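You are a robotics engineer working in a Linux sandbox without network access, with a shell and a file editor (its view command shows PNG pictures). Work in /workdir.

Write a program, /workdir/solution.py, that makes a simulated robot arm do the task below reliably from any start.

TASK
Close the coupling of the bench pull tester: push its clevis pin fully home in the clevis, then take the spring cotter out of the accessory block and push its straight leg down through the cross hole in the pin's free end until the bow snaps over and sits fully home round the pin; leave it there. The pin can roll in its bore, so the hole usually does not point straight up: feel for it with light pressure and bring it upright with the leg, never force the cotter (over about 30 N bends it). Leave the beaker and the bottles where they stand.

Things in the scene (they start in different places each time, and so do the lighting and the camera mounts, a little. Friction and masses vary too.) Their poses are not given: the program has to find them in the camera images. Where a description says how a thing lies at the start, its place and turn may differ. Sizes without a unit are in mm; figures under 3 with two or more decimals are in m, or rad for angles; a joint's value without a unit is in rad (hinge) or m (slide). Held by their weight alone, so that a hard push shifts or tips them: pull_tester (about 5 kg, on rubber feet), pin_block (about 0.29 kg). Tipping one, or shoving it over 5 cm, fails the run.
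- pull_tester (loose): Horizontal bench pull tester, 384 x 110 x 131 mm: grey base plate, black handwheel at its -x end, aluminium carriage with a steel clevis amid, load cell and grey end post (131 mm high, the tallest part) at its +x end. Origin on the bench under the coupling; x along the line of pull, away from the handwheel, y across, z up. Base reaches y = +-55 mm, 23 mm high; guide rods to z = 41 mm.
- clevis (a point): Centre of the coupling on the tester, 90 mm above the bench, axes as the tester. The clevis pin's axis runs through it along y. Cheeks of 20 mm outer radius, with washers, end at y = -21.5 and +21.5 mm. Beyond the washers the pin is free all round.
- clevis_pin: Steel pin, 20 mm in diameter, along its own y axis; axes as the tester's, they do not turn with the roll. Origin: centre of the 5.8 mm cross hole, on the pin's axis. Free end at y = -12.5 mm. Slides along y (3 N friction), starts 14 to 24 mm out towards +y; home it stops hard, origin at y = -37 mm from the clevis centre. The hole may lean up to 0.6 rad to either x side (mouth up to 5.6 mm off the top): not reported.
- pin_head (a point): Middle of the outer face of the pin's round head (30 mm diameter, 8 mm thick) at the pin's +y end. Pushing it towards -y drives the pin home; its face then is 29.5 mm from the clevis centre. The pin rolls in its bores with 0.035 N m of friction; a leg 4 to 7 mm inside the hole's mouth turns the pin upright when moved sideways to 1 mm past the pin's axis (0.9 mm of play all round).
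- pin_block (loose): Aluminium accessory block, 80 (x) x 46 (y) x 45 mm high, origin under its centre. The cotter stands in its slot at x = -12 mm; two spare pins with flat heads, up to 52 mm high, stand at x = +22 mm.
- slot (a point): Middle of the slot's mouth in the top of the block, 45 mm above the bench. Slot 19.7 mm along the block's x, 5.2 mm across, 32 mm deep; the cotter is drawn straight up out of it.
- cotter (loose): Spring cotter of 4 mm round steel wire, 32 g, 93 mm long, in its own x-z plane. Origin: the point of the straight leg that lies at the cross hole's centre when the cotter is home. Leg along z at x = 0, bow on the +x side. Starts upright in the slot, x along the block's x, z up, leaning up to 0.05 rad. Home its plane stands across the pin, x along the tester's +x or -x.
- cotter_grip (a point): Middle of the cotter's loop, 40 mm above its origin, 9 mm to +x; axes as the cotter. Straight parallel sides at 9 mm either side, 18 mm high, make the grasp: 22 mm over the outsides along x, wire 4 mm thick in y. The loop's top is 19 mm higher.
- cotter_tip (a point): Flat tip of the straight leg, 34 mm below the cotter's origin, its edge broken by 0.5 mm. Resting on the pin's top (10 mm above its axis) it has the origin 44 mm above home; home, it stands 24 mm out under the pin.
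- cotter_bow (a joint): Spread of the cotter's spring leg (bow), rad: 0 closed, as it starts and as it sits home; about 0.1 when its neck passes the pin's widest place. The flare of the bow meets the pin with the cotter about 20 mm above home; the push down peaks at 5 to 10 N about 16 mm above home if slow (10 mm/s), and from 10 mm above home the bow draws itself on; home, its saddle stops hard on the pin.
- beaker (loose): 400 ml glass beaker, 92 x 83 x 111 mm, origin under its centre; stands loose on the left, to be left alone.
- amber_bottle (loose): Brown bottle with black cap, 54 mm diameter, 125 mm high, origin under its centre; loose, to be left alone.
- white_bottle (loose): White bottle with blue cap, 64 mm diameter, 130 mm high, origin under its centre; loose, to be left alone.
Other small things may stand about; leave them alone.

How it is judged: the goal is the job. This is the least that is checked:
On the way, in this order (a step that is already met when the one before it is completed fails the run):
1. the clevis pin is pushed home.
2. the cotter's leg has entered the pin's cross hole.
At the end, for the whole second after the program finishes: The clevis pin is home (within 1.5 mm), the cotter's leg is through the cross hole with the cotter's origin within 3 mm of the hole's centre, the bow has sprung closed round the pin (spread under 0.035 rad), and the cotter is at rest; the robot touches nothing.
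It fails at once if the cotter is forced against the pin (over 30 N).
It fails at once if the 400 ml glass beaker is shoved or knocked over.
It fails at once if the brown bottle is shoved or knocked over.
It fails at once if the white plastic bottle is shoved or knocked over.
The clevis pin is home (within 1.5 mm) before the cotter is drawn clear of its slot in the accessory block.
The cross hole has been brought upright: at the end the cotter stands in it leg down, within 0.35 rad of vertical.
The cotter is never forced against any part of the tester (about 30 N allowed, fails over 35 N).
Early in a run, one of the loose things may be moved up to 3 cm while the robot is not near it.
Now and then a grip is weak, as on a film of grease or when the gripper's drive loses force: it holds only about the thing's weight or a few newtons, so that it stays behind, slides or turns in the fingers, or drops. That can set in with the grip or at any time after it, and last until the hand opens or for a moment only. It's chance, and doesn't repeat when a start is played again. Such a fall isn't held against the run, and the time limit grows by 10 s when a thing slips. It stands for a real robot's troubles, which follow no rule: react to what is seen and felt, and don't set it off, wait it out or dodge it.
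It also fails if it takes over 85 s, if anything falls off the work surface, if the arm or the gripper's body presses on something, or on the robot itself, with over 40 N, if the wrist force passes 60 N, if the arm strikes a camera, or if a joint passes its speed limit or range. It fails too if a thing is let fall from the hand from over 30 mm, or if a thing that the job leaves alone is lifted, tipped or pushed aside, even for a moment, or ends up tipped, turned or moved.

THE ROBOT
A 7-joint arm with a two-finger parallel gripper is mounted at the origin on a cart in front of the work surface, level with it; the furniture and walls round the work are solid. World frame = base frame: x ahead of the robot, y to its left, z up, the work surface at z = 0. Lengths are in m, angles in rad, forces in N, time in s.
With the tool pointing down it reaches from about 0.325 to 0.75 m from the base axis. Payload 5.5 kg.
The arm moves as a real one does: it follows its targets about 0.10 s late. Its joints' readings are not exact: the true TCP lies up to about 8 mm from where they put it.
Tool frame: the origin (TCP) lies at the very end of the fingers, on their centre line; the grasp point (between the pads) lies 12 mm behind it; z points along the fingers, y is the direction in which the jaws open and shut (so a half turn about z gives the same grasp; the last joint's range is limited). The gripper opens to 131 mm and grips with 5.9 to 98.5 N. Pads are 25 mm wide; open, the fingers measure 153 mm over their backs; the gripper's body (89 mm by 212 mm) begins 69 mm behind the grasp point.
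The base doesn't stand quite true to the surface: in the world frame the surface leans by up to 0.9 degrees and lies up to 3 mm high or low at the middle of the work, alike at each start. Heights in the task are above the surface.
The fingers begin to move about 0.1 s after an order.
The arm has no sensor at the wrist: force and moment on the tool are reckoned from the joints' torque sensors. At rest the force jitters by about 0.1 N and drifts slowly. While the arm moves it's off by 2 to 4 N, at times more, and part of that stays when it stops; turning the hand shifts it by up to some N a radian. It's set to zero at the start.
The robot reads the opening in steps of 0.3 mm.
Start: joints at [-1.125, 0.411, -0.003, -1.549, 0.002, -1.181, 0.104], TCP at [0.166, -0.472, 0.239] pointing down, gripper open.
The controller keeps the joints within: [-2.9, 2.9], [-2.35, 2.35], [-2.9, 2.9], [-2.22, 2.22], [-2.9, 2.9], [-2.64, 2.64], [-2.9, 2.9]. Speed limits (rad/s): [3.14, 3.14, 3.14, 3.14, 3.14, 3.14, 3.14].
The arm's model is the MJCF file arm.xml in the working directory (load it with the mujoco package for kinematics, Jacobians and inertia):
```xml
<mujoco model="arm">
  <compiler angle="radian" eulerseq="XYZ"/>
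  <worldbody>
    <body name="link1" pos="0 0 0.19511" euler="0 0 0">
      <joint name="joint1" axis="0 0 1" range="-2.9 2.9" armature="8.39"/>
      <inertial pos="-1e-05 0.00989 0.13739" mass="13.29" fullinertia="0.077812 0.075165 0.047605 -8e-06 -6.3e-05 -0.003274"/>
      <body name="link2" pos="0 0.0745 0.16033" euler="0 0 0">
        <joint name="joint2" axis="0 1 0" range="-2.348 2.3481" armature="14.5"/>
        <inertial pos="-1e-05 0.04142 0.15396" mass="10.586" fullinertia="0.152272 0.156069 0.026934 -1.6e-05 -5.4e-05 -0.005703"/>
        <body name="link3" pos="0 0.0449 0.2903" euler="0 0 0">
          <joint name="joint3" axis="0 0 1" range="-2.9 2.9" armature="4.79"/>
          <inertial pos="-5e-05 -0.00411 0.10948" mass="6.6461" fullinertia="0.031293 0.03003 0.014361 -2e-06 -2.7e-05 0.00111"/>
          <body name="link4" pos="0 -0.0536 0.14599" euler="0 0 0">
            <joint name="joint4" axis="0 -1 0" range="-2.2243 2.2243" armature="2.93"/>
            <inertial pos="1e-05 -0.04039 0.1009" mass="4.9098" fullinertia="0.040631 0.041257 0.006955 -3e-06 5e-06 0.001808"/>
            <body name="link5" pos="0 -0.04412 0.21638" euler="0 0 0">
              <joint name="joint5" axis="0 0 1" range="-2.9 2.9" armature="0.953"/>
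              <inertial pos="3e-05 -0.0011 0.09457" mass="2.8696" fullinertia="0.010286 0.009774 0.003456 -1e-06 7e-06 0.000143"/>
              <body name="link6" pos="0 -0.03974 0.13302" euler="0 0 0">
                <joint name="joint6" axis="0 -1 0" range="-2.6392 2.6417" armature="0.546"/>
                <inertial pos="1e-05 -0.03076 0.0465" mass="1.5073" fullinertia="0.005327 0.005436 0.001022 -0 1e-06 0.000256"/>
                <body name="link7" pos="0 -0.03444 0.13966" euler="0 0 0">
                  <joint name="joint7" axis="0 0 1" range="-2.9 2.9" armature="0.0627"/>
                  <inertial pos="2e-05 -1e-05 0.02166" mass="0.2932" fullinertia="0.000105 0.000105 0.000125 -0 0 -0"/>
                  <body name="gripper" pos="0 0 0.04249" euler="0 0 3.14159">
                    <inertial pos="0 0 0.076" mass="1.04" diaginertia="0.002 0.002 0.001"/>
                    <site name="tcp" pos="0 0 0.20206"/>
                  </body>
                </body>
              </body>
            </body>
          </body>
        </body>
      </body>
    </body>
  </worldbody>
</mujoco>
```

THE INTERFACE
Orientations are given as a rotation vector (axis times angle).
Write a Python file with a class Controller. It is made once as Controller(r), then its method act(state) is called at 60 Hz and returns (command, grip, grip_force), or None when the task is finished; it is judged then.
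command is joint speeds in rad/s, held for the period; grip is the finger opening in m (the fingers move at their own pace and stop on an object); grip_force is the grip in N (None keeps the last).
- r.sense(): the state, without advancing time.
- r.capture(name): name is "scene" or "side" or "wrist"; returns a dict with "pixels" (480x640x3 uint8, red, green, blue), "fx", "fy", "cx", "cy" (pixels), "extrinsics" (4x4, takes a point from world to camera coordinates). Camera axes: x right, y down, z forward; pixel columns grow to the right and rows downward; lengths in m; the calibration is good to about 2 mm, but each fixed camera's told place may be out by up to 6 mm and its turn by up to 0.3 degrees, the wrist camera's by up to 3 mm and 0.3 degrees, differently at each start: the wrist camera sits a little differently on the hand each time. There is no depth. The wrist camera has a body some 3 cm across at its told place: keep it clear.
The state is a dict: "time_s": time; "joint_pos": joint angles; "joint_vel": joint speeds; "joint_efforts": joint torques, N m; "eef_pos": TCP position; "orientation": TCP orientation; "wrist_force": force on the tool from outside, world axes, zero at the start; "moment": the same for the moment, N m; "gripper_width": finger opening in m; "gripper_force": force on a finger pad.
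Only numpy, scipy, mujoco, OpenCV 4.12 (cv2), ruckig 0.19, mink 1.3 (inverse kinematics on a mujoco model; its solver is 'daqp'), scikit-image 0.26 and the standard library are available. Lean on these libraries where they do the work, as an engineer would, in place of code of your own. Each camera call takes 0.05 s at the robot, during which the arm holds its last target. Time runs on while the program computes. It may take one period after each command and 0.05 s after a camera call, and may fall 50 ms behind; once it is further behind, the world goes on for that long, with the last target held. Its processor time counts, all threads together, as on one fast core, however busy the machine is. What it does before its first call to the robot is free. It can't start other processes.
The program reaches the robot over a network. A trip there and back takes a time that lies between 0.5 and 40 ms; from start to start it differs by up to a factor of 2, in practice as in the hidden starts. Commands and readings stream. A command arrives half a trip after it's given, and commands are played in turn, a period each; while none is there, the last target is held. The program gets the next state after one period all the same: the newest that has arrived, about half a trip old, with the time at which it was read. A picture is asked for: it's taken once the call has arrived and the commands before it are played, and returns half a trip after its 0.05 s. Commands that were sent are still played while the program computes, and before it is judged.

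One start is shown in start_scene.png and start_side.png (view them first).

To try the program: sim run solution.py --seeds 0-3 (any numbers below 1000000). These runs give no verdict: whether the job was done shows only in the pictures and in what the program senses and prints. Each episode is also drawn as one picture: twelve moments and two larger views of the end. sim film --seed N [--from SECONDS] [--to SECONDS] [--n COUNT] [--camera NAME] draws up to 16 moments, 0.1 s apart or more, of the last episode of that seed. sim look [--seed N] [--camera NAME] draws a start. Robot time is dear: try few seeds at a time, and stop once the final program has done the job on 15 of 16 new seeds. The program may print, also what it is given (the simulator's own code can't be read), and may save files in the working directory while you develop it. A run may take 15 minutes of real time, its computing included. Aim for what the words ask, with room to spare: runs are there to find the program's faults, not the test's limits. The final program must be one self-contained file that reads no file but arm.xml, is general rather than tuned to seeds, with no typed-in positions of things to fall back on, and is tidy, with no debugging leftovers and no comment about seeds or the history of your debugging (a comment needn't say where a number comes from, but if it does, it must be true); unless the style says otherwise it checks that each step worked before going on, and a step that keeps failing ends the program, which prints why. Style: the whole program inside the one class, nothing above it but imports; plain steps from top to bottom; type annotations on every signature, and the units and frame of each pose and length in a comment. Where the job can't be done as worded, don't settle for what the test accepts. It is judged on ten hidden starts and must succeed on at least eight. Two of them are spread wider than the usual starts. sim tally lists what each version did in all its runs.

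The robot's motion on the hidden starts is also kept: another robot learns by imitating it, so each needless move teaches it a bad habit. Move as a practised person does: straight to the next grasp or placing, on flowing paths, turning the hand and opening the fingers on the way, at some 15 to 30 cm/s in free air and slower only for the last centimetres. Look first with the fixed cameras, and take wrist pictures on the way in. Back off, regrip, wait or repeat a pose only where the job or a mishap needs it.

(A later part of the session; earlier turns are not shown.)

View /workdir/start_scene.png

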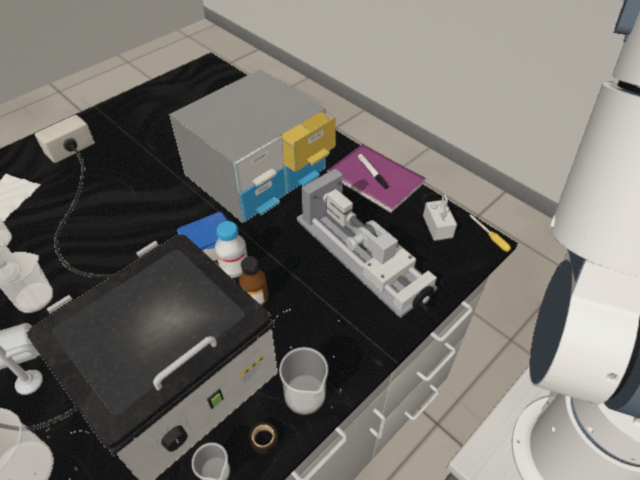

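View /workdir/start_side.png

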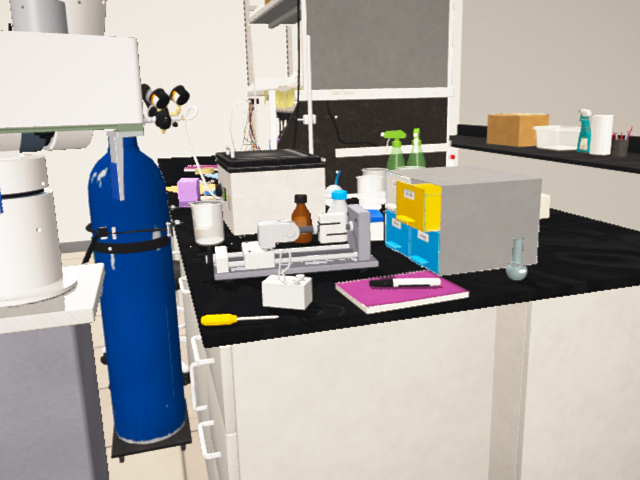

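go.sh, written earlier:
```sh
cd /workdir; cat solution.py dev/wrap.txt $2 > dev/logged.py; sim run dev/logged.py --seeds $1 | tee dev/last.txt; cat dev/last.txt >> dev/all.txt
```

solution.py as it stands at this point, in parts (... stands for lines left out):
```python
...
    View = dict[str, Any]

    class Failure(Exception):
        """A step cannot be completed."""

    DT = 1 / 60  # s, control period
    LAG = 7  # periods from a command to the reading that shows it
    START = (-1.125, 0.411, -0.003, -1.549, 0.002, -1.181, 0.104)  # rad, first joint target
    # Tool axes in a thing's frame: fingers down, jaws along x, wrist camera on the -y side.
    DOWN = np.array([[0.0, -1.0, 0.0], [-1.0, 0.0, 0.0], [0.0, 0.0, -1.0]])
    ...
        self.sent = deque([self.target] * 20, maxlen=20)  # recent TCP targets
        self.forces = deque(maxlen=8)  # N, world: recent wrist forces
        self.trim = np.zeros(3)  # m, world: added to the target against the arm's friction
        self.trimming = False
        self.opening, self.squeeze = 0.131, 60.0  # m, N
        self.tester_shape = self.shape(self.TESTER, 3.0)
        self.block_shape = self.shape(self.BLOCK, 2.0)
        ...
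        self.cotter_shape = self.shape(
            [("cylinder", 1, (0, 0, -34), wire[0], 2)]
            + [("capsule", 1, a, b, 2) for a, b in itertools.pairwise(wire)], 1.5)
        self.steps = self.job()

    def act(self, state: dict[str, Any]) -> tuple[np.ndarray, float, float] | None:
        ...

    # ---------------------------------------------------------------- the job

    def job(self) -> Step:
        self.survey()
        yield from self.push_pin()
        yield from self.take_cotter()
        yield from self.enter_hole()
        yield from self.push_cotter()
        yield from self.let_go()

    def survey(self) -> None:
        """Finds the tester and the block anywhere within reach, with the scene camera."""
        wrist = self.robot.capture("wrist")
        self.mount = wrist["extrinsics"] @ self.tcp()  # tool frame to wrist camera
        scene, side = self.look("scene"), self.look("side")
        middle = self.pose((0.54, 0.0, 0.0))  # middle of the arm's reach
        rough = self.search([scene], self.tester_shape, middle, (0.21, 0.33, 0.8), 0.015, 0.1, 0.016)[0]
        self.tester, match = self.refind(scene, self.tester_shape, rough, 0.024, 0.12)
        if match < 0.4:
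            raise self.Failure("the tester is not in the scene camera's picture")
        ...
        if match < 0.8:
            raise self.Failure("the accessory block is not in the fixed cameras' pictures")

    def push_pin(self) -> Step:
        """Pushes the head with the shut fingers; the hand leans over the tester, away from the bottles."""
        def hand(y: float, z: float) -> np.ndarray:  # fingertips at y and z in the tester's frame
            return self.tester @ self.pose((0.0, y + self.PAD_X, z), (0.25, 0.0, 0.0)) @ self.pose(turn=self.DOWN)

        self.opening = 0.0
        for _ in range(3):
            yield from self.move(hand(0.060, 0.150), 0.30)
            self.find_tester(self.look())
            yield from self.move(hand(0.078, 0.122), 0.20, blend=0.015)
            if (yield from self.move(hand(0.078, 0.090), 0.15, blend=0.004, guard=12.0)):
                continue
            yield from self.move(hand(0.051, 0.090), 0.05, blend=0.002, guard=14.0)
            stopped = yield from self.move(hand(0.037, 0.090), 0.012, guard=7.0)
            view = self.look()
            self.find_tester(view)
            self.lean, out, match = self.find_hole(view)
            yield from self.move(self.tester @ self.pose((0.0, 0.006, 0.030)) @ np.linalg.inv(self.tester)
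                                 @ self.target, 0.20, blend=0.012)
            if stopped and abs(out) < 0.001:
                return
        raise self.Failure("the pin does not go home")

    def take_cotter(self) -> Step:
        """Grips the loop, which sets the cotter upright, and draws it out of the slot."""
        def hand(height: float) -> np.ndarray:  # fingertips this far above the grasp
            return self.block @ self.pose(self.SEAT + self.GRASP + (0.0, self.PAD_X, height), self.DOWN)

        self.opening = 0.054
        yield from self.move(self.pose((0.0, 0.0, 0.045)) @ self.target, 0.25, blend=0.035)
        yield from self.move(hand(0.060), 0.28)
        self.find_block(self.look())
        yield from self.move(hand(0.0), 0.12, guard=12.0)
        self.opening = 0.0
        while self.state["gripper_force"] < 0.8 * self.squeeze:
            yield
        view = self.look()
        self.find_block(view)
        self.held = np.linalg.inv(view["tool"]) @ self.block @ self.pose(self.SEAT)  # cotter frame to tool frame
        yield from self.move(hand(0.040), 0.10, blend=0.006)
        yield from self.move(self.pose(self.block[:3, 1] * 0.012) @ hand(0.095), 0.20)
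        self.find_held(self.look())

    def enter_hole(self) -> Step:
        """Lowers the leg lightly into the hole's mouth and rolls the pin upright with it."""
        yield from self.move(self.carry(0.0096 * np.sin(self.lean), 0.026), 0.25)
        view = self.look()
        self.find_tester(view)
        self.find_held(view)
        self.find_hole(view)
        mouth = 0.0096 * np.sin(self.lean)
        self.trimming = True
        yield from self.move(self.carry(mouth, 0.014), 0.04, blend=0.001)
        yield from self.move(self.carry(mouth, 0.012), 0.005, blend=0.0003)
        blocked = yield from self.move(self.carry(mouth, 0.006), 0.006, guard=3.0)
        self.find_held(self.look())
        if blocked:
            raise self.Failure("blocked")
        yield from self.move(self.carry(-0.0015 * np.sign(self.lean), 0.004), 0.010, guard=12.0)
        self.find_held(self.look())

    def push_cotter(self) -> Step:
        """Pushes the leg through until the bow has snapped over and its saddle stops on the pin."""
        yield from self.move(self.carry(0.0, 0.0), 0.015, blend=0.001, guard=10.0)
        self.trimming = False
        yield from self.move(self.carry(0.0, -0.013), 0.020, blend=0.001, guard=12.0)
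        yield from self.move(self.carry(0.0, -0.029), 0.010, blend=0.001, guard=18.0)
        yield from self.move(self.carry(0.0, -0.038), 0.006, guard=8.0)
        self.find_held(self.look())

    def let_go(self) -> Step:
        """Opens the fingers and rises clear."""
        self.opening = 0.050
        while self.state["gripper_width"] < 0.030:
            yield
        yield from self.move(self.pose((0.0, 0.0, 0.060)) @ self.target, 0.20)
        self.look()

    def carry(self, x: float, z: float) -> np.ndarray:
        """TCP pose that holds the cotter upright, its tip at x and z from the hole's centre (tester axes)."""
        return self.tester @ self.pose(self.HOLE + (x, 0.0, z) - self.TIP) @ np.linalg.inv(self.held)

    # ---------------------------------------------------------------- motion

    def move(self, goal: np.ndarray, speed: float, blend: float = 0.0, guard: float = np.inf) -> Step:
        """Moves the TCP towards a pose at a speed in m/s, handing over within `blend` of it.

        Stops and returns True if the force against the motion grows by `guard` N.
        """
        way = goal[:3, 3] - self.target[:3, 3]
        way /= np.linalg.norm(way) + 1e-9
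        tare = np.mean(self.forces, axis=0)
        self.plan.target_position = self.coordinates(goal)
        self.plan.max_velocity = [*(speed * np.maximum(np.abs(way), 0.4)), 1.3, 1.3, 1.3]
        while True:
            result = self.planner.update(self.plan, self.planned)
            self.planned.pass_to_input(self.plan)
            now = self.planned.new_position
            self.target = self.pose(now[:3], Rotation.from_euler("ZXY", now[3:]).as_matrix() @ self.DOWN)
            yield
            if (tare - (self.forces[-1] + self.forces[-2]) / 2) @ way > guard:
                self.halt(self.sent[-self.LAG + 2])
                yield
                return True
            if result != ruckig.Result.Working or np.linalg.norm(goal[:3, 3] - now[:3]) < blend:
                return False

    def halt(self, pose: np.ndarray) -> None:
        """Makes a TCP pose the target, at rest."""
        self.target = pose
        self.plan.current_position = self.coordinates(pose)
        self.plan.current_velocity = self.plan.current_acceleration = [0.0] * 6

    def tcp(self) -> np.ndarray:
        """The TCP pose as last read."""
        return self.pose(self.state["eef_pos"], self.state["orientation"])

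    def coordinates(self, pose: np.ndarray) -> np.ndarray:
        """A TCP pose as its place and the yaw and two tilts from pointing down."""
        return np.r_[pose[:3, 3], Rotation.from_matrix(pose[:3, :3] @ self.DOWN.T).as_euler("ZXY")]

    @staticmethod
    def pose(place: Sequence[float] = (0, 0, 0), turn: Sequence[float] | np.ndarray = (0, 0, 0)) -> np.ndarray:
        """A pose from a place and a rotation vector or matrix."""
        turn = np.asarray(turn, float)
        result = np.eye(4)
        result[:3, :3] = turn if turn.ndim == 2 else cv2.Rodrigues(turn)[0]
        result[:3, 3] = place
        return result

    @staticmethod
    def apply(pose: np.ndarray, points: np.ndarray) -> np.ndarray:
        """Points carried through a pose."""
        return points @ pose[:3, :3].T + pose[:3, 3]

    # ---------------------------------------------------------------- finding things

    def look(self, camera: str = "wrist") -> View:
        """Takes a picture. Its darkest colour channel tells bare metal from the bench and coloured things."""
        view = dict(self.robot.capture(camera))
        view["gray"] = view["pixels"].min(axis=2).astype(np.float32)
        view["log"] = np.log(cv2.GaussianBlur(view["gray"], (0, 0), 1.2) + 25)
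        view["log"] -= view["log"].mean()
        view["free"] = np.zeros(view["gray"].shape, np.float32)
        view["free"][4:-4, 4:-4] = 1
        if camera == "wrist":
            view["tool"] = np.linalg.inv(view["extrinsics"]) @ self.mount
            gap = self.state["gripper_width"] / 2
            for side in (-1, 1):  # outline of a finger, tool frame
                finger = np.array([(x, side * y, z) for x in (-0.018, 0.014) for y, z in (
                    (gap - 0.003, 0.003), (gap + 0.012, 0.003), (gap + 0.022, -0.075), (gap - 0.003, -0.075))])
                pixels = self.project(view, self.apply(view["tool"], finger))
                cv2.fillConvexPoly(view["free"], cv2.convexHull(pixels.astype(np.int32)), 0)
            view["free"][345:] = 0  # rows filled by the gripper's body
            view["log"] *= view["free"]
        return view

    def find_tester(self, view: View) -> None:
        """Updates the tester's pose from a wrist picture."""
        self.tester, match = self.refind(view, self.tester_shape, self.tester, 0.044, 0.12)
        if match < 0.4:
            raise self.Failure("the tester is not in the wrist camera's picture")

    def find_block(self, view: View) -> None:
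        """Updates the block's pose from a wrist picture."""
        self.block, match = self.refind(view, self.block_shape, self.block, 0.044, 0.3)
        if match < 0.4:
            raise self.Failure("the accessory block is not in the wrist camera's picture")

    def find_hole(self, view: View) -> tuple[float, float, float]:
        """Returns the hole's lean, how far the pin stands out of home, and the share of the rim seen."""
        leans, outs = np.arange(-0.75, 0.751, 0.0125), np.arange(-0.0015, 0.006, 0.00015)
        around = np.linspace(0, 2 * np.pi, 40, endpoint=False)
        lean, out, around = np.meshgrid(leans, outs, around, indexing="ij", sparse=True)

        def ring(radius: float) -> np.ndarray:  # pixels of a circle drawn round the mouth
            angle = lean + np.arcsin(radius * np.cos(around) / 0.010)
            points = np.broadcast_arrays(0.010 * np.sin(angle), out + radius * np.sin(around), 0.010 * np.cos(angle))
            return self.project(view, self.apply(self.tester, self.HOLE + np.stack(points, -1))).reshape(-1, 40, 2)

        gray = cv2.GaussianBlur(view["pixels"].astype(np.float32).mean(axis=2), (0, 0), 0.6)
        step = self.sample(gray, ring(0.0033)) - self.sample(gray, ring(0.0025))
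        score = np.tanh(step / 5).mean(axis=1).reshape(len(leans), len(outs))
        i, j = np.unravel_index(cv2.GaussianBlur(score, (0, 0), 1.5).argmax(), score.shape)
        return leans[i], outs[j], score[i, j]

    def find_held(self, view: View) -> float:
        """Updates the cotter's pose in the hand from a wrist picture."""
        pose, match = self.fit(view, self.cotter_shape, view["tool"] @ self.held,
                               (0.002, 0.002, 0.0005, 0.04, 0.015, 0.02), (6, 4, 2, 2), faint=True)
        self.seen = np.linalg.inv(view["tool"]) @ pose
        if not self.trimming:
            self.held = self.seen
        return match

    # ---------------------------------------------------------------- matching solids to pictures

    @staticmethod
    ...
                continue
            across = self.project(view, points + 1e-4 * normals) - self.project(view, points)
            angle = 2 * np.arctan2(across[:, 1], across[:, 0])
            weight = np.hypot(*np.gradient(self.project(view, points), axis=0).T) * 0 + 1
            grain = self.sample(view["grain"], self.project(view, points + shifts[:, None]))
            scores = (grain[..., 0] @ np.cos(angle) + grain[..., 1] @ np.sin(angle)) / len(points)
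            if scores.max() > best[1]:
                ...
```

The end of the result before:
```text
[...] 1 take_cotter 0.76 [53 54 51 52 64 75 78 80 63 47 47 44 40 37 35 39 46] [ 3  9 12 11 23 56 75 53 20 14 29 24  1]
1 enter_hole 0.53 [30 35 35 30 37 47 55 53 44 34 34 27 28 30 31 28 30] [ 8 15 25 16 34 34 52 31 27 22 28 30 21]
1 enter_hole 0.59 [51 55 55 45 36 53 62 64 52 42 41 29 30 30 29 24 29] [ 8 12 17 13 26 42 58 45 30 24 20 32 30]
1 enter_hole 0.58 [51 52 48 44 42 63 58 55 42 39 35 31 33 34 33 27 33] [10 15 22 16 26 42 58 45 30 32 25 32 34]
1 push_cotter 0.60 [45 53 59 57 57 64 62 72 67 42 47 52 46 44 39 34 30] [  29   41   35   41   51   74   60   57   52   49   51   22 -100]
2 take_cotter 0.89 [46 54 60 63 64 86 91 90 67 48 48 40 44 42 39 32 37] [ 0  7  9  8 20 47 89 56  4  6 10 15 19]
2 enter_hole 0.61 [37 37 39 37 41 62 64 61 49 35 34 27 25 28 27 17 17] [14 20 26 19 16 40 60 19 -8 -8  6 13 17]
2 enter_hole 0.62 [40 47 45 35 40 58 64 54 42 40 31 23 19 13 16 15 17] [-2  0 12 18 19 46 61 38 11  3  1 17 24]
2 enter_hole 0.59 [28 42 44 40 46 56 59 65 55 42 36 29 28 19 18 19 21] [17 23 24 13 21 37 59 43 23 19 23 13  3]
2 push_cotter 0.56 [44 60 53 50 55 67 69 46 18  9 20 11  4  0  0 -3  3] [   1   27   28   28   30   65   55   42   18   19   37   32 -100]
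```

```bash
cd /workdir; python - <<'E'
s=open('solution.py').read()
s=s.replace('''            weight = np.hypot(*np.gradient(self.project(view, points), axis=0).T) * 0 + 1
''','')
s=s.replace('''        """A step cannot be completed."""
''','''        """A step cannot be completed."""

    class Slip(Exception):
        """The cotter has left the fingers."""
''')
s=s.replace("        self.trimming = False\n        self.opening","        self.trimming = self.holding = False\n        self.opening")
a=s.index("    def job(self)");b=s.index("    def survey(")
s=s[:a]+'''    def job(self) -> Step:
        """The steps in order; a slip of the cotter leads back to taking it."""
        self.survey()
        yield from self.push_pin()
        for _ in range(4):
            try:
                yield from self.take_cotter()
                if (yield from self.enter_hole()):
                    yield from self.seat_cotter()
                    return
                yield from self.put_back()
            except self.Slip:
                self.holding = self.trimming = False
        raise self.Failure("the cotter keeps slipping in the fingers")

'''+s[b:]
a=s.index("    def push_pin(self)");b=s.index("    def halt(")
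s=s[:a]+'''    def push_pin(self) -> Step:
        """Pushes the head with the shut fingers; the hand leans over the tester, away from the bottles."""
        def hand(y: float, z: float) -> np.ndarray:  # fingertips at y and z in the tester's frame
            return self.tester @ self.pose((0.0, y + self.PAD_X, z), (0.25, 0.0, 0.0)) @ self.pose(turn=self.DOWN)

        self.opening = 0.0
        behind = False  # whether the fingers stand behind the pin's head
        for _ in range(4):
            if not behind:
                yield from self.move(hand(0.066, 0.150), 0.30)
                self.find_tester(self.look())
                if (yield from self.move(hand(0.078, 0.115), 0.15, blend=0.012, guard=12.0)) or (
                        yield from self.move(hand(0.078, 0.090), 0.10, blend=0.005, guard=12.0)):
                    continue
            stopped = (yield from self.move(hand(0.050, 0.090), 0.05, onward=0.012, guard=12.0)) or (
                yield from self.move(hand(0.037, 0.090), 0.012, guard=7.0))
            view = self.look()
            self.find_tester(view)
            self.find_hole(view)
            x, y, _ = self.apply(np.linalg.inv(self.tester), view["tool"][:3, 3])
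            if stopped and abs(x) < 0.012 and y < 0.0475 and abs(self.hole[1] - self.HOLE[1]) < 0.0012:
                yield from self.move(hand(0.052, 0.160), 0.25, blend=0.035)
                return
            behind = not stopped and abs(x) < 0.02 and y > 0.047
            if not behind:
                yield from self.move(self.pose(self.tester[:3, :3] @ (0.0, 0.005, 0.060)) @ self.target, 0.20, 0.02)
        raise self.Failure("the pin does not go home")

    def take_cotter(self) -> Step:
        """Grips the loop, which sets the cotter upright, and draws it out of the slot."""
        def hand(height: float, aside: float = 0.0) -> np.ndarray:  # fingertips offset from the grasp, block axes
            return self.block @ self.pose(self.SEAT + self.GRASP + (0.0, self.PAD_X + aside, height), self.DOWN)

        self.opening = 0.062
        for _ in range(3):
            yield from self.move(hand(0.060), 0.30)
            self.find_block(self.look())
            if (yield from self.move(hand(0.0), 0.13, guard=12.0)):
                continue
            view = self.look()
            before = self.block
            self.find_block(view)
            if np.linalg.norm(self.block[:3, 3] - before[:3, 3]) < 0.005:
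                break
        else:
            raise self.Failure("the fingers do not get down round the cotter's loop")
        yield from self.grip()
        self.held = np.linalg.inv(view["tool"]) @ self.block @ self.pose(self.SEAT)  # cotter frame to tool frame
        yield from self.move(hand(0.040), 0.15, onward=0.15)
        yield from self.move(hand(0.100, 0.012), 0.20)  # from here the leg is seen against the dark bench
        self.find_held(self.look(), first=True)

    def enter_hole(self) -> Step:
        """Feels for the hole's mouth with the leg, rolls the pin upright and passes the leg through.

        Returns False if the cotter gives way in the fingers, so that it needs a new grip.
        """
        # Offsets in x and y (mm, tester axes) from where the mouth is seen, tried in turn.
        for offset in ((0, 0), (0, 0), (1.2, 0), (-1.2, 0), (0, 1.2), (0, -1.2), (2.8, 0), (-2.8, 0)):
            for _ in range(2):  # look from above the mouth; once more if the tester has moved
                hover = self.carry(self.mouth(), 0.026)
                yield from self.move(hover, 0.28)
                view = self.look()
                self.find_tester(view)
                self.find_hole(view)
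                self.find_held(view)
                if np.linalg.norm((self.carry(self.mouth(), 0.026) - hover)[:3, 3]) < 0.007:
                    break
            if self.apply(self.held, self.GRASP)[2] > 0.012:  # the loop is about to leave the pads
                return False
            x, y = np.clip(self.mouth() + offset[0] / 1000, -0.006, 0.006), offset[1] / 1000
            self.trimming = True
            touched = (yield from self.move(self.carry(x, 0.019, y), 0.025, onward=0.015, guard=8.0)) or (
                yield from self.move(self.carry(x, 0.0125, y), 0.015, onward=0.006, guard=6.0)) or (
                yield from self.move(self.carry(x, 0.006, y), 0.006, guard=3.5))
            if not touched or self.tip()[2] < 0.0075:
                past = -np.clip(x, -0.0018, 0.0018)  # beyond the pin's axis, to take up the play
                jammed = (yield from self.move(self.carry(past, 0.004, y), 0.012, guard=12.0)) or (
                    yield from self.move(self.carry(0.0, 0.001), 0.012, onward=0.012, guard=9.0)) or (
                    yield from self.move(self.carry(0.0, -0.012), 0.020, onward=0.008, guard=9.0))
                moved = self.find_held(self.look(), entered=not jammed)
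                if not jammed and self.tip()[2] < -0.004 and np.linalg.norm(self.tip()[:2]) < 0.004:
                    self.trimming = False
                    return True
            else:
                moved = False
            self.trimming = False
            yield from self.move(self.pose((0.0, 0.0, 0.018 - self.tip()[2])) @ self.target, 0.06, blend=0.004)
            if moved:
                return False
        raise self.Failure("the leg does not find the cross hole")

    def seat_cotter(self) -> Step:
        """Pushes until the bow has snapped over and its saddle stops on the pin, lets go and checks."""
        for _ in range(3):
            if not (yield from self.move(self.carry(0.0, -0.029), 0.009, onward=0.006, guard=19.0)):
                yield from self.move(self.carry(0.0, -0.038), 0.006, guard=8.0)
            yield from self.release(0.050)
            view = self.look()
            self.find_tester(view)
            cotter = self.find_standing(view)
            height = (np.linalg.inv(self.tester) @ cotter)[2, 3] - self.HOLE[2]
            if height < 0.006:
                return
            hand = cotter @ self.pose(self.GRASP + (0.0, self.PAD_X, 0.0), self.DOWN)
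            yield from self.move(hand, 0.10, guard=8.0)
            yield from self.grip()
            self.held = np.linalg.inv(self.tcp()) @ cotter
        raise self.Failure("the cotter does not go home on the pin")

    def put_back(self) -> Step:
        """Stands the cotter in its slot again, to be gripped anew."""
        def hand(height: float) -> np.ndarray:  # the cotter this far above its seat
            return self.block @ self.pose(self.SEAT + (0.0, 0.0, height)) @ np.linalg.inv(self.held)

        yield from self.move(self.carry(0.0, 0.026), 0.10, blend=0.004)
        yield from self.move(hand(0.090), 0.25, blend=0.02)
        yield from self.move(hand(0.050), 0.15)
        view = self.look()
        self.find_block(view)
        self.find_held(view)
        self.trimming = True
        yield from self.move(hand(0.037), 0.02, onward=0.008)
        stuck = (yield from self.move(hand(0.028), 0.008, onward=0.008, guard=5.0)) or (
            yield from self.move(hand(0.001), 0.025, guard=8.0))
        self.trimming = False
        if stuck and (np.linalg.inv(self.block) @ self.tcp() @ self.held)[2, 3] > self.SEAT[2] + 0.020:
            raise self.Failure("the cotter does not go back into its slot")
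        yield from self.release(0.030)

    def grip(self) -> Step:
        """Shuts the fingers on the loop and checks its width."""
        self.opening = 0.0
        widths = deque([1.0], maxlen=5)
        deadline = self.state["time_s"] + 1.0
        while self.state["time_s"] < deadline and (widths[-1] > 0.026 or np.ptp(widths) > 0.0004):
            yield
            widths.append(self.state["gripper_width"])
        if not 0.017 < widths[-1] < 0.026:
            raise self.Slip
        self.holding = True

    def release(self, rise: float) -> Step:
        """Opens the fingers and rises straight up."""
        self.holding, self.opening = False, 0.062
        deadline = self.state["time_s"] + 1.0
        while self.state["time_s"] < deadline and self.state["gripper_width"] < 0.028:
            yield
        yield from self.move(self.pose((0.0, 0.0, rise)) @ self.target, 0.20)

    def mouth(self) -> float:
        """How far the middle of the hole's mouth lies off the pin's top, along the tester's x."""
        return 0.0096 * np.sin(self.lean)

    def carry(self, x: float, z: float, y: float = 0.0) -> np.ndarray:
        """TCP pose that holds the cotter upright, its tip at x, y, z from the hole's centre (tester axes)."""
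        return self.tester @ self.pose(self.hole + (x, y, z) - self.TIP) @ np.linalg.inv(self.held)

    def tip(self) -> np.ndarray:
        """Where the held cotter's tip is, from the hole's centre (tester axes)."""
        return self.apply(np.linalg.inv(self.tester) @ self.tcp() @ self.held, self.TIP) - self.hole

    # ---------------------------------------------------------------- motion

    def move(self, goal: np.ndarray, speed: float, blend: float = 0.0, onward: float = 0.0,
             guard: float = np.inf) -> Step:
        """Moves the TCP to a pose at `speed` m/s, arriving at `onward` m/s or handing over within `blend` of it.

        Stops and returns True if the force against the motion grows by `guard` N.
        """
        way = goal[:3, 3] - self.target[:3, 3]
        way /= np.linalg.norm(way) + 1e-9
        main = np.eye(3)[np.abs(way).argmax()]
        heading = self.tester[:3, 2] * np.sign(way[2]) if main[2] else way
        tare = np.mean(self.forces, axis=0)
        self.plan.target_position = self.coordinates(goal)
        self.plan.target_velocity = [*(0.99 * onward * heading * np.maximum(np.abs(way), 0.4).max()), 0.0, 0.0, 0.0]
        self.plan.max_velocity = [*(speed * np.maximum(np.abs(way), 0.4)), 1.3, 1.3, 1.3]
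        while True:
            result = self.planner.update(self.plan, self.planned)
            self.planned.pass_to_input(self.plan)
            now = self.planned.new_position
            self.target = self.pose(now[:3], Rotation.from_euler("ZXY", now[3:]).as_matrix() @ self.DOWN)
            yield
            if self.holding and self.state["gripper_width"] < 0.017:
                raise self.Slip
            if (tare - np.mean(list(self.forces)[-3:], axis=0)) @ way > guard:
                self.halt(self.sent[2 - self.LAG])
                yield
                return True
            if result != ruckig.Result.Working or np.linalg.norm(goal[:3, 3] - now[:3]) < blend:
                return False

'''+s[b:]
s=s.replace('''        main = np.eye(3)[np.abs(way).argmax()]
        heading = self.tester[:3, 2] * np.sign(way[2]) if main[2] else way
''','''        heading = np.sign(way) * (0, 0, 1) if np.abs(way).argmax() == 2 else way  # a descent or lift ends plumb
''').replace('''0.99 * onward * heading * np.maximum(np.abs(way), 0.4).max()''','''min(onward, 0.99 * speed * np.abs(way).max()) * heading''')
a=s.index("    def find_hole(");b=s.index("    # ---------------------------------------------------------------- matching")
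s=s[:a]+'''    def find_hole(self, view: View) -> float:
        """Updates the hole's lean and centre if its mouth shows as a darker disc; returns how clearly (0 to 1)."""
        leans, outs = np.arange(-0.8, 0.801, 0.016), np.arange(-0.0015, 0.006, 0.0002)
        lean, out, around = np.meshgrid(leans, outs, np.arange(32) * np.pi / 16, indexing="ij", sparse=True)

        def ring(radius: float) -> np.ndarray:  # pixels of a circle drawn on the pin round the mouth
            angle = lean + np.arcsin(radius * np.cos(around) / 0.010)
            points = np.broadcast_arrays(0.010 * np.sin(angle), out + radius * np.sin(around), 0.010 * np.cos(angle))
            return self.project(view, self.apply(self.tester, self.HOLE + np.stack(points, -1).reshape(-1, 32, 3)))

        gray = cv2.GaussianBlur(view["pixels"].astype(np.float32).mean(axis=2), (0, 0), 0.6)
        step = self.sample(gray, ring(0.0033)) - self.sample(gray, ring(0.0025))
        score = np.tanh(step / 5).mean(axis=1).reshape(len(leans), len(outs))
        i, j = np.unravel_index(cv2.GaussianBlur(score, (0, 0), 1.3).argmax(), score.shape)
        if score[i, j] > 0.45:
            self.lean, self.hole = leans[i], self.HOLE + (0.0, outs[j], 0.0)
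        return score[i, j]

    def find_held(self, view: View, first: bool = False, entered: bool = False) -> bool:
        """Checks the cotter's pose in the hand against a wrist picture; returns True if it has slid or turned.

        The pose is measured in the `first` picture after a grip and after any such slip.
        Once the leg has `entered` the pin, only what stands above the pin counts.
        """
        cotter = view["tool"] @ self.held
        floor = self.apply(self.tester, self.hole)[2] + 0.010 if entered else -np.inf

        def best(pitches: np.ndarray, ys: np.ndarray, zs: np.ndarray) -> tuple[np.ndarray, float]:
            pivot = self.GRASP + (0.0, 0.0, 0.010)  # cotter frame: between the pads
            poses = [cotter @ self.pose(pivot, (pitch, 0, 0)) @ self.pose(-pivot) for pitch in pitches]
            shifts = np.array(list(itertools.product([0.0], ys, zs))) @ cotter[:3, :3].T
            return self.trace(view, self.cotter_shape, poses, shifts, floor)

        if first:  # the jaws centre the loop and the cotter may lean a little between them
            poses = [cotter @ self.pose(self.GRASP, (pitch, roll, 0)) @ self.pose(-self.GRASP)
                     for pitch in np.arange(-0.08, 0.081, 0.02) for roll in (-0.04, -0.02, 0.0, 0.02)]
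            shifts = np.array(list(itertools.product(np.arange(-0.004, 0.0041, 0.0005),
                                                     np.arange(-0.003, 0.0031, 0.00075), [0.0])))
            cotter = self.trace(view, self.cotter_shape, poses, shifts @ cotter[:3, :3].T)[0]
        same = best(np.arange(-0.03, 0.031, 0.015), np.arange(-0.001, 0.0011, 0.0005), [0.0])[1]
        other, score = best(np.arange(-0.6, 0.61, 0.02), np.arange(-0.006, 0.0061, 0.001),
                            np.arange(-0.021, 0.031, 0.003))
        moved = score > same + 0.12
        self.dbg = (same, score, np.linalg.inv(cotter) @ other)
        if moved or first:
            spread = (0.001, 0.001, 0.002 if moved else 0.0004, 0.02, 0.03, 0.02)
            cotter = self.fit(view, self.cotter_shape, other if moved else cotter, spread, (3, 2, 2), faint=True)[0]
            self.held = np.linalg.inv(view["tool"]) @ cotter
        return moved

    def find_standing(self, view: View) -> np.ndarray:
        """Pose of the cotter standing free in the cross hole."""
        centre = self.tester @ self.pose(self.hole)
        poses = [centre @ self.pose(turn=(pitch, roll, 0)) @ self.pose((0.0, 0.0, height), (0, 0, yaw))
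                 for height in (0.0, 0.016, 0.020, 0.024, 0.028) for roll in np.arange(-0.2, 0.21, 0.04)
                 for pitch in (-0.04, 0.0, 0.04) for yaw in (0.0,)]
        shifts = np.array(list(itertools.product((-0.0005, 0.0, 0.0005), (-0.0005, 0.0, 0.0005), [0.0])))
        cotter, score = self.trace(view, self.cotter_shape, poses, shifts, centre[2, 3] + 0.010)
        self.dbg = (0, score, np.linalg.inv(centre) @ cotter)
        if score < 0.2:
            raise self.Failure("the cotter is not seen in the cross hole")
        return cotter

'''+s[b:]
s=s.replace("        self.steps = self.job()","        self.lean, self.hole = 0.0, self.HOLE  # the cross hole's lean towards +x and its centre, tester frame\n        self.steps = self.job()")
open('solution.py','w').write(s)
w=open('dev/wrap.txt').read()
w=w[:w.index("    def find_hole")]+'''    def find_hole(s,v):
        r=super().find_hole(v); o=s.hole[1]-s.HOLE[1]; s.say('hole lean %.3f out %.2f m %.2f'%(s.lean,o*1000,r),'tcp',s.six(np.linalg.inv(s.tester)@v['tool'])[:3]); v['fits'].append(('hole',s.tester,(s.lean,o))); return r
    def find_held(s,v,**k):
        r=super().find_held(v,**k); s.say('held','MOVED' if r else '','%.2f %.2f'%s.dbg[:2],s.six(s.dbg[2])); v['fits'].append(('cotter',v['tool']@s.held,0)); return r
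    def find_standing(s,v):
        r=super().find_standing(v); s.say('standing %.2f'%s.dbg[1],s.six(s.dbg[2])); v['fits'].append(('cotter',r,0)); return r
'''
w=w.replace("opening=s.opening","opening=s.opening,q=s.arm.q,hole=s.hole").replace("        view['fits'].append((n,T,m))","        if n!='cotter': view['fits'].append((n,T,m))").replace(",'vs hole',s.six(s.pose(-s.HOLE)@np.linalg.inv(s.tester)@T@s.pose(s.TIP))","")
open('dev/wrap.txt','w').write(w)
E
sed -i "s/\[:3\]-C.HOLE/[:3]-l.get('hole',C.HOLE)/" dev/show.py
bash dev/go.sh 3-6; cd dev; python show.py
```

View /workdir/pics/a.png

```text
seed 3: ran (26.37 s, 0.33 s of it while the program computed)
  peaks (forces smoothed over 0.04 s; joint_speed as a share of its limit): {'wrist_N': 13.72, 'joint_speed': 0.56}
  printed:
    2.65 tester 0.94 [17.3   1.63  0.31  0.78  0.33 -0.79]
    4.73 guard push_pin 7.0
    4.73 tester 0.94 [-0.01  0.11  0.06  0.39  0.14 -0.  ]
    4.73 hole lean 0.208 out -0.30 m 0.84 tcp [-0.25 42.47 89.68]
    6.26 block 1.00 [-1.61  5.68  0.35  0.15  0.07 -3.68]
    7.03 block 0.98 [-0.28 -0.22 -0.37  0.16  0.08 -0.08]
    8.40 cotter 0.95 tip in tool [ -9.02   5.03 -64.24   1.19  -0.09  -0.46]
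    8.40 held  0.86 0.87 [ 0.  2. -6.  0.  0. -0.]
    9.37 tester 0.97 [ 1.37  1.32 -0.94 -0.22 -0.04  0.2 ]
    9.37 hole lean 0.160 out -0.30 m 0.79 tcp [  9.37 -40.98 181.04]
    9.37 held  0.47 0.50 [-0.   -1.24  3.01  2.    0.    0.  ]
    12.90 cotter 0.43 tip in tool [ -9.07  28.56 -58.3   28.82   0.04  -0.42]
    12.90 held MOVED 0.43 0.58 [ 0.   14.5   4.48 28.    0.   -0.  ]
    15.15 block 0.96 [-7.67  1.79  0.02  0.08  0.01 -0.7 ]
    15.15 cotter 0.00 tip in tool [ -8.99  45.28 -55.26  46.82  -0.    -0.43]
    15.15 held MOVED 0.35 0.85 [ 0.   10.8  -2.39 18.   -0.    0.  ]
    19.64 block 1.00 [ 0.13 -1.08  0.42  0.1   0.03  0.02]
    20.42 block 1.00 [-0.3  -0.19 -0.34  0.11  0.05 -0.14]
    21.66 block 1.00 [0.24 0.17 0.43 0.05 0.04 0.08]
    22.43 block 1.00 [-0.24 -0.18 -0.33  0.06  0.05 -0.11]
    23.68 block 1.00 [0.23 0.21 0.3  0.04 0.01 0.07]
    24.46 block 1.00 [-0.24 -0.24 -0.36 -0.01  0.02  0.11]
    Stopped: the cotter keeps slipping in the fingers
    LOG /workdir/data/run_14866888.pkl
seed 4: ran (18.06 s, 0.46 s of it while the program computed)
  peaks (forces smoothed over 0.04 s; joint_speed as a share of its limit): {'wrist_N': 13.22, 'joint_speed': 0.29}
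  printed:
    2.77 tester 0.94 [17.74  5.68 -3.46  0.92  0.65 -1.  ]
    4.76 guard push_pin 7.0
    4.76 tester 0.95 [ 0.04 -0.14  0.37  0.18  0.02 -0.04]
    4.76 hole lean -0.112 out -0.30 m 1.00 tcp [-0.11 43.22 89.11]
    6.34 block 1.00 [ 3.28  6.47 -3.58  0.21  0.04 -0.47]
    7.16 block 0.98 [-0.31 -0.15 -0.62  0.19  0.01  0.04]
    8.52 cotter 0.96 tip in tool [ -7.57   4.3  -62.57   1.51  -2.32  -0.05]
    8.52 held  0.89 0.91 [ 0. -1.  3.  0.  0.  0.]
    9.47 tester 0.93 [ 0.89  0.48 -0.89 -0.05  0.04  0.13]
    9.47 hole lean -0.144 out -0.30 m 1.00 tcp [  6.34 -39.52 179.92]
    9.47 held  0.67 0.72 [-0.  17.8 12.  40.  -0.   0. ]
    13.01 held  0.69 0.78 [ 0.   20.09  5.71 38.    0.   -0.  ]
    15.82 guard seat_cotter 8.0
    16.61 tester 0.95 [-0.06 -0.15  0.04 -0.03 -0.09 -0.01]
    16.61 standing 0.55 [-0.49 -0.1  -0.   -4.   12.    0.  ]
    LOG /workdir/data/run_14856352.pkl
seed 5: ran (19.4 s, 0.57 s of it while the program computed)
  peaks (forces smoothed over 0.04 s; joint_speed as a share of its limit): {'wrist_N': 12.97, 'joint_speed': 0.41}
  printed:
    2.77 tester 0.89 [-8.44  7.8  -2.94  0.83  0.75 -1.25]
    4.74 guard push_pin 7.0
    4.74 tester 0.91 [ 0.2  -0.23  0.61  0.22  0.21  0.02]
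    4.74 hole lean -0.096 out -0.30 m 1.00 tcp [-0.27 44.64 89.58]
    6.72 block 0.94 [-0.2   3.96 -2.75  0.13 -0.06 -1.57]
    7.53 block 0.92 [-0.25  0.09 -0.51  0.16 -0.08  0.07]
    8.89 cotter 0.96 tip in tool [ -7.56   4.06 -62.62   1.19  -3.23   0.1 ]
    8.89 held  0.83 0.86 [ 0. -1.  3.  0.  0.  0.]
    10.28 tester 0.82 [-25.77   9.9   -0.42   0.47   0.02   0.1 ]
    10.28 hole lean -0.208 out -0.30 m 1.00 tcp [ 33.55 -50.08 181.08]
    10.28 held  0.70 0.76 [ 0.   20.09  5.71 38.   -0.   -0.  ]
    10.93 tester 0.81 [-0.11 -0.42  0.09  0.14  0.05 -0.02]
    10.93 hole lean -0.192 out -0.10 m 0.87 tcp [  7.86 -42.01 177.77]
    10.93 held  0.71 0.71 [-0.  0.  0.  0.  0.  0.]
    14.48 held  0.71 0.75 [ 0.   22.87  9.95 46.    0.    0.  ]
    17.14 guard seat_cotter 8.0
    17.93 tester 0.85 [-0.08 -0.08 -0.03 -0.04 -0.04 -0.02]
    17.93 standing 0.68 [ 0. -0.  0. -4. 12. -0.]
    LOG /workdir/data/run_14858044.pkl
seed 6: ran (19.67 s, 0.47 s of it while the program computed)
  peaks (forces smoothed over 0.04 s; joint_speed as a share of its limit): {'wrist_N': 11.61, 'joint_speed': 0.24}
  printed:
    3.06 tester 0.96 [14.38  7.35  0.33  0.98  0.71 -0.93]
    5.16 guard push_pin 7.0
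    5.16 tester 0.94 [ 0.17 -0.26  0.61  0.24 -0.06 -0.08]
    5.16 hole lean 0.176 out -0.10 m 1.00 tcp [-0.39 42.51 88.88]
    7.26 block 1.00 [-4.24  4.85  1.31  0.16  0.02 -1.72]
    8.04 block 0.98 [-0.3  -0.21 -0.52  0.12  0.04 -0.  ]
    9.41 cotter 0.95 tip in tool [ -7.7    4.99 -63.91   1.27  -3.16   0.  ]
    9.41 held  0.92 0.91 [0.   0.76 0.01 2.   0.   0.  ]
    10.97 tester 0.90 [ 1.16  1.69 -1.01 -0.    0.12  0.25]
    10.97 hole lean 0.128 out -0.10 m 1.00 tcp [  9.08 -40.53 179.9 ]
    10.97 held  0.59 0.71 [ -0.    15.19 -17.38  44.     0.    -0.  ]
    14.43 held  0.62 0.70 [ 0.   22.87  9.95 46.    0.   -0.  ]
    17.41 guard seat_cotter 8.0
    18.19 tester 0.91 [-0.08 -0.09  0.1   0.02 -0.1  -0.  ]
    18.19 standing 0.59 [ 0.47  0.53 -0.   -4.   12.    0.  ]
    LOG /workdir/data/run_14855686.pkl
seed 3 drawn, picture: /workdir/pics/film_25_3.png
seed 4 drawn, picture: /workdir/pics/film_25_4.png
seed 5 drawn, picture: /workdir/pics/film_25_5.png
seed 6 drawn, picture: /workdir/pics/film_25_6.png
4 run
```

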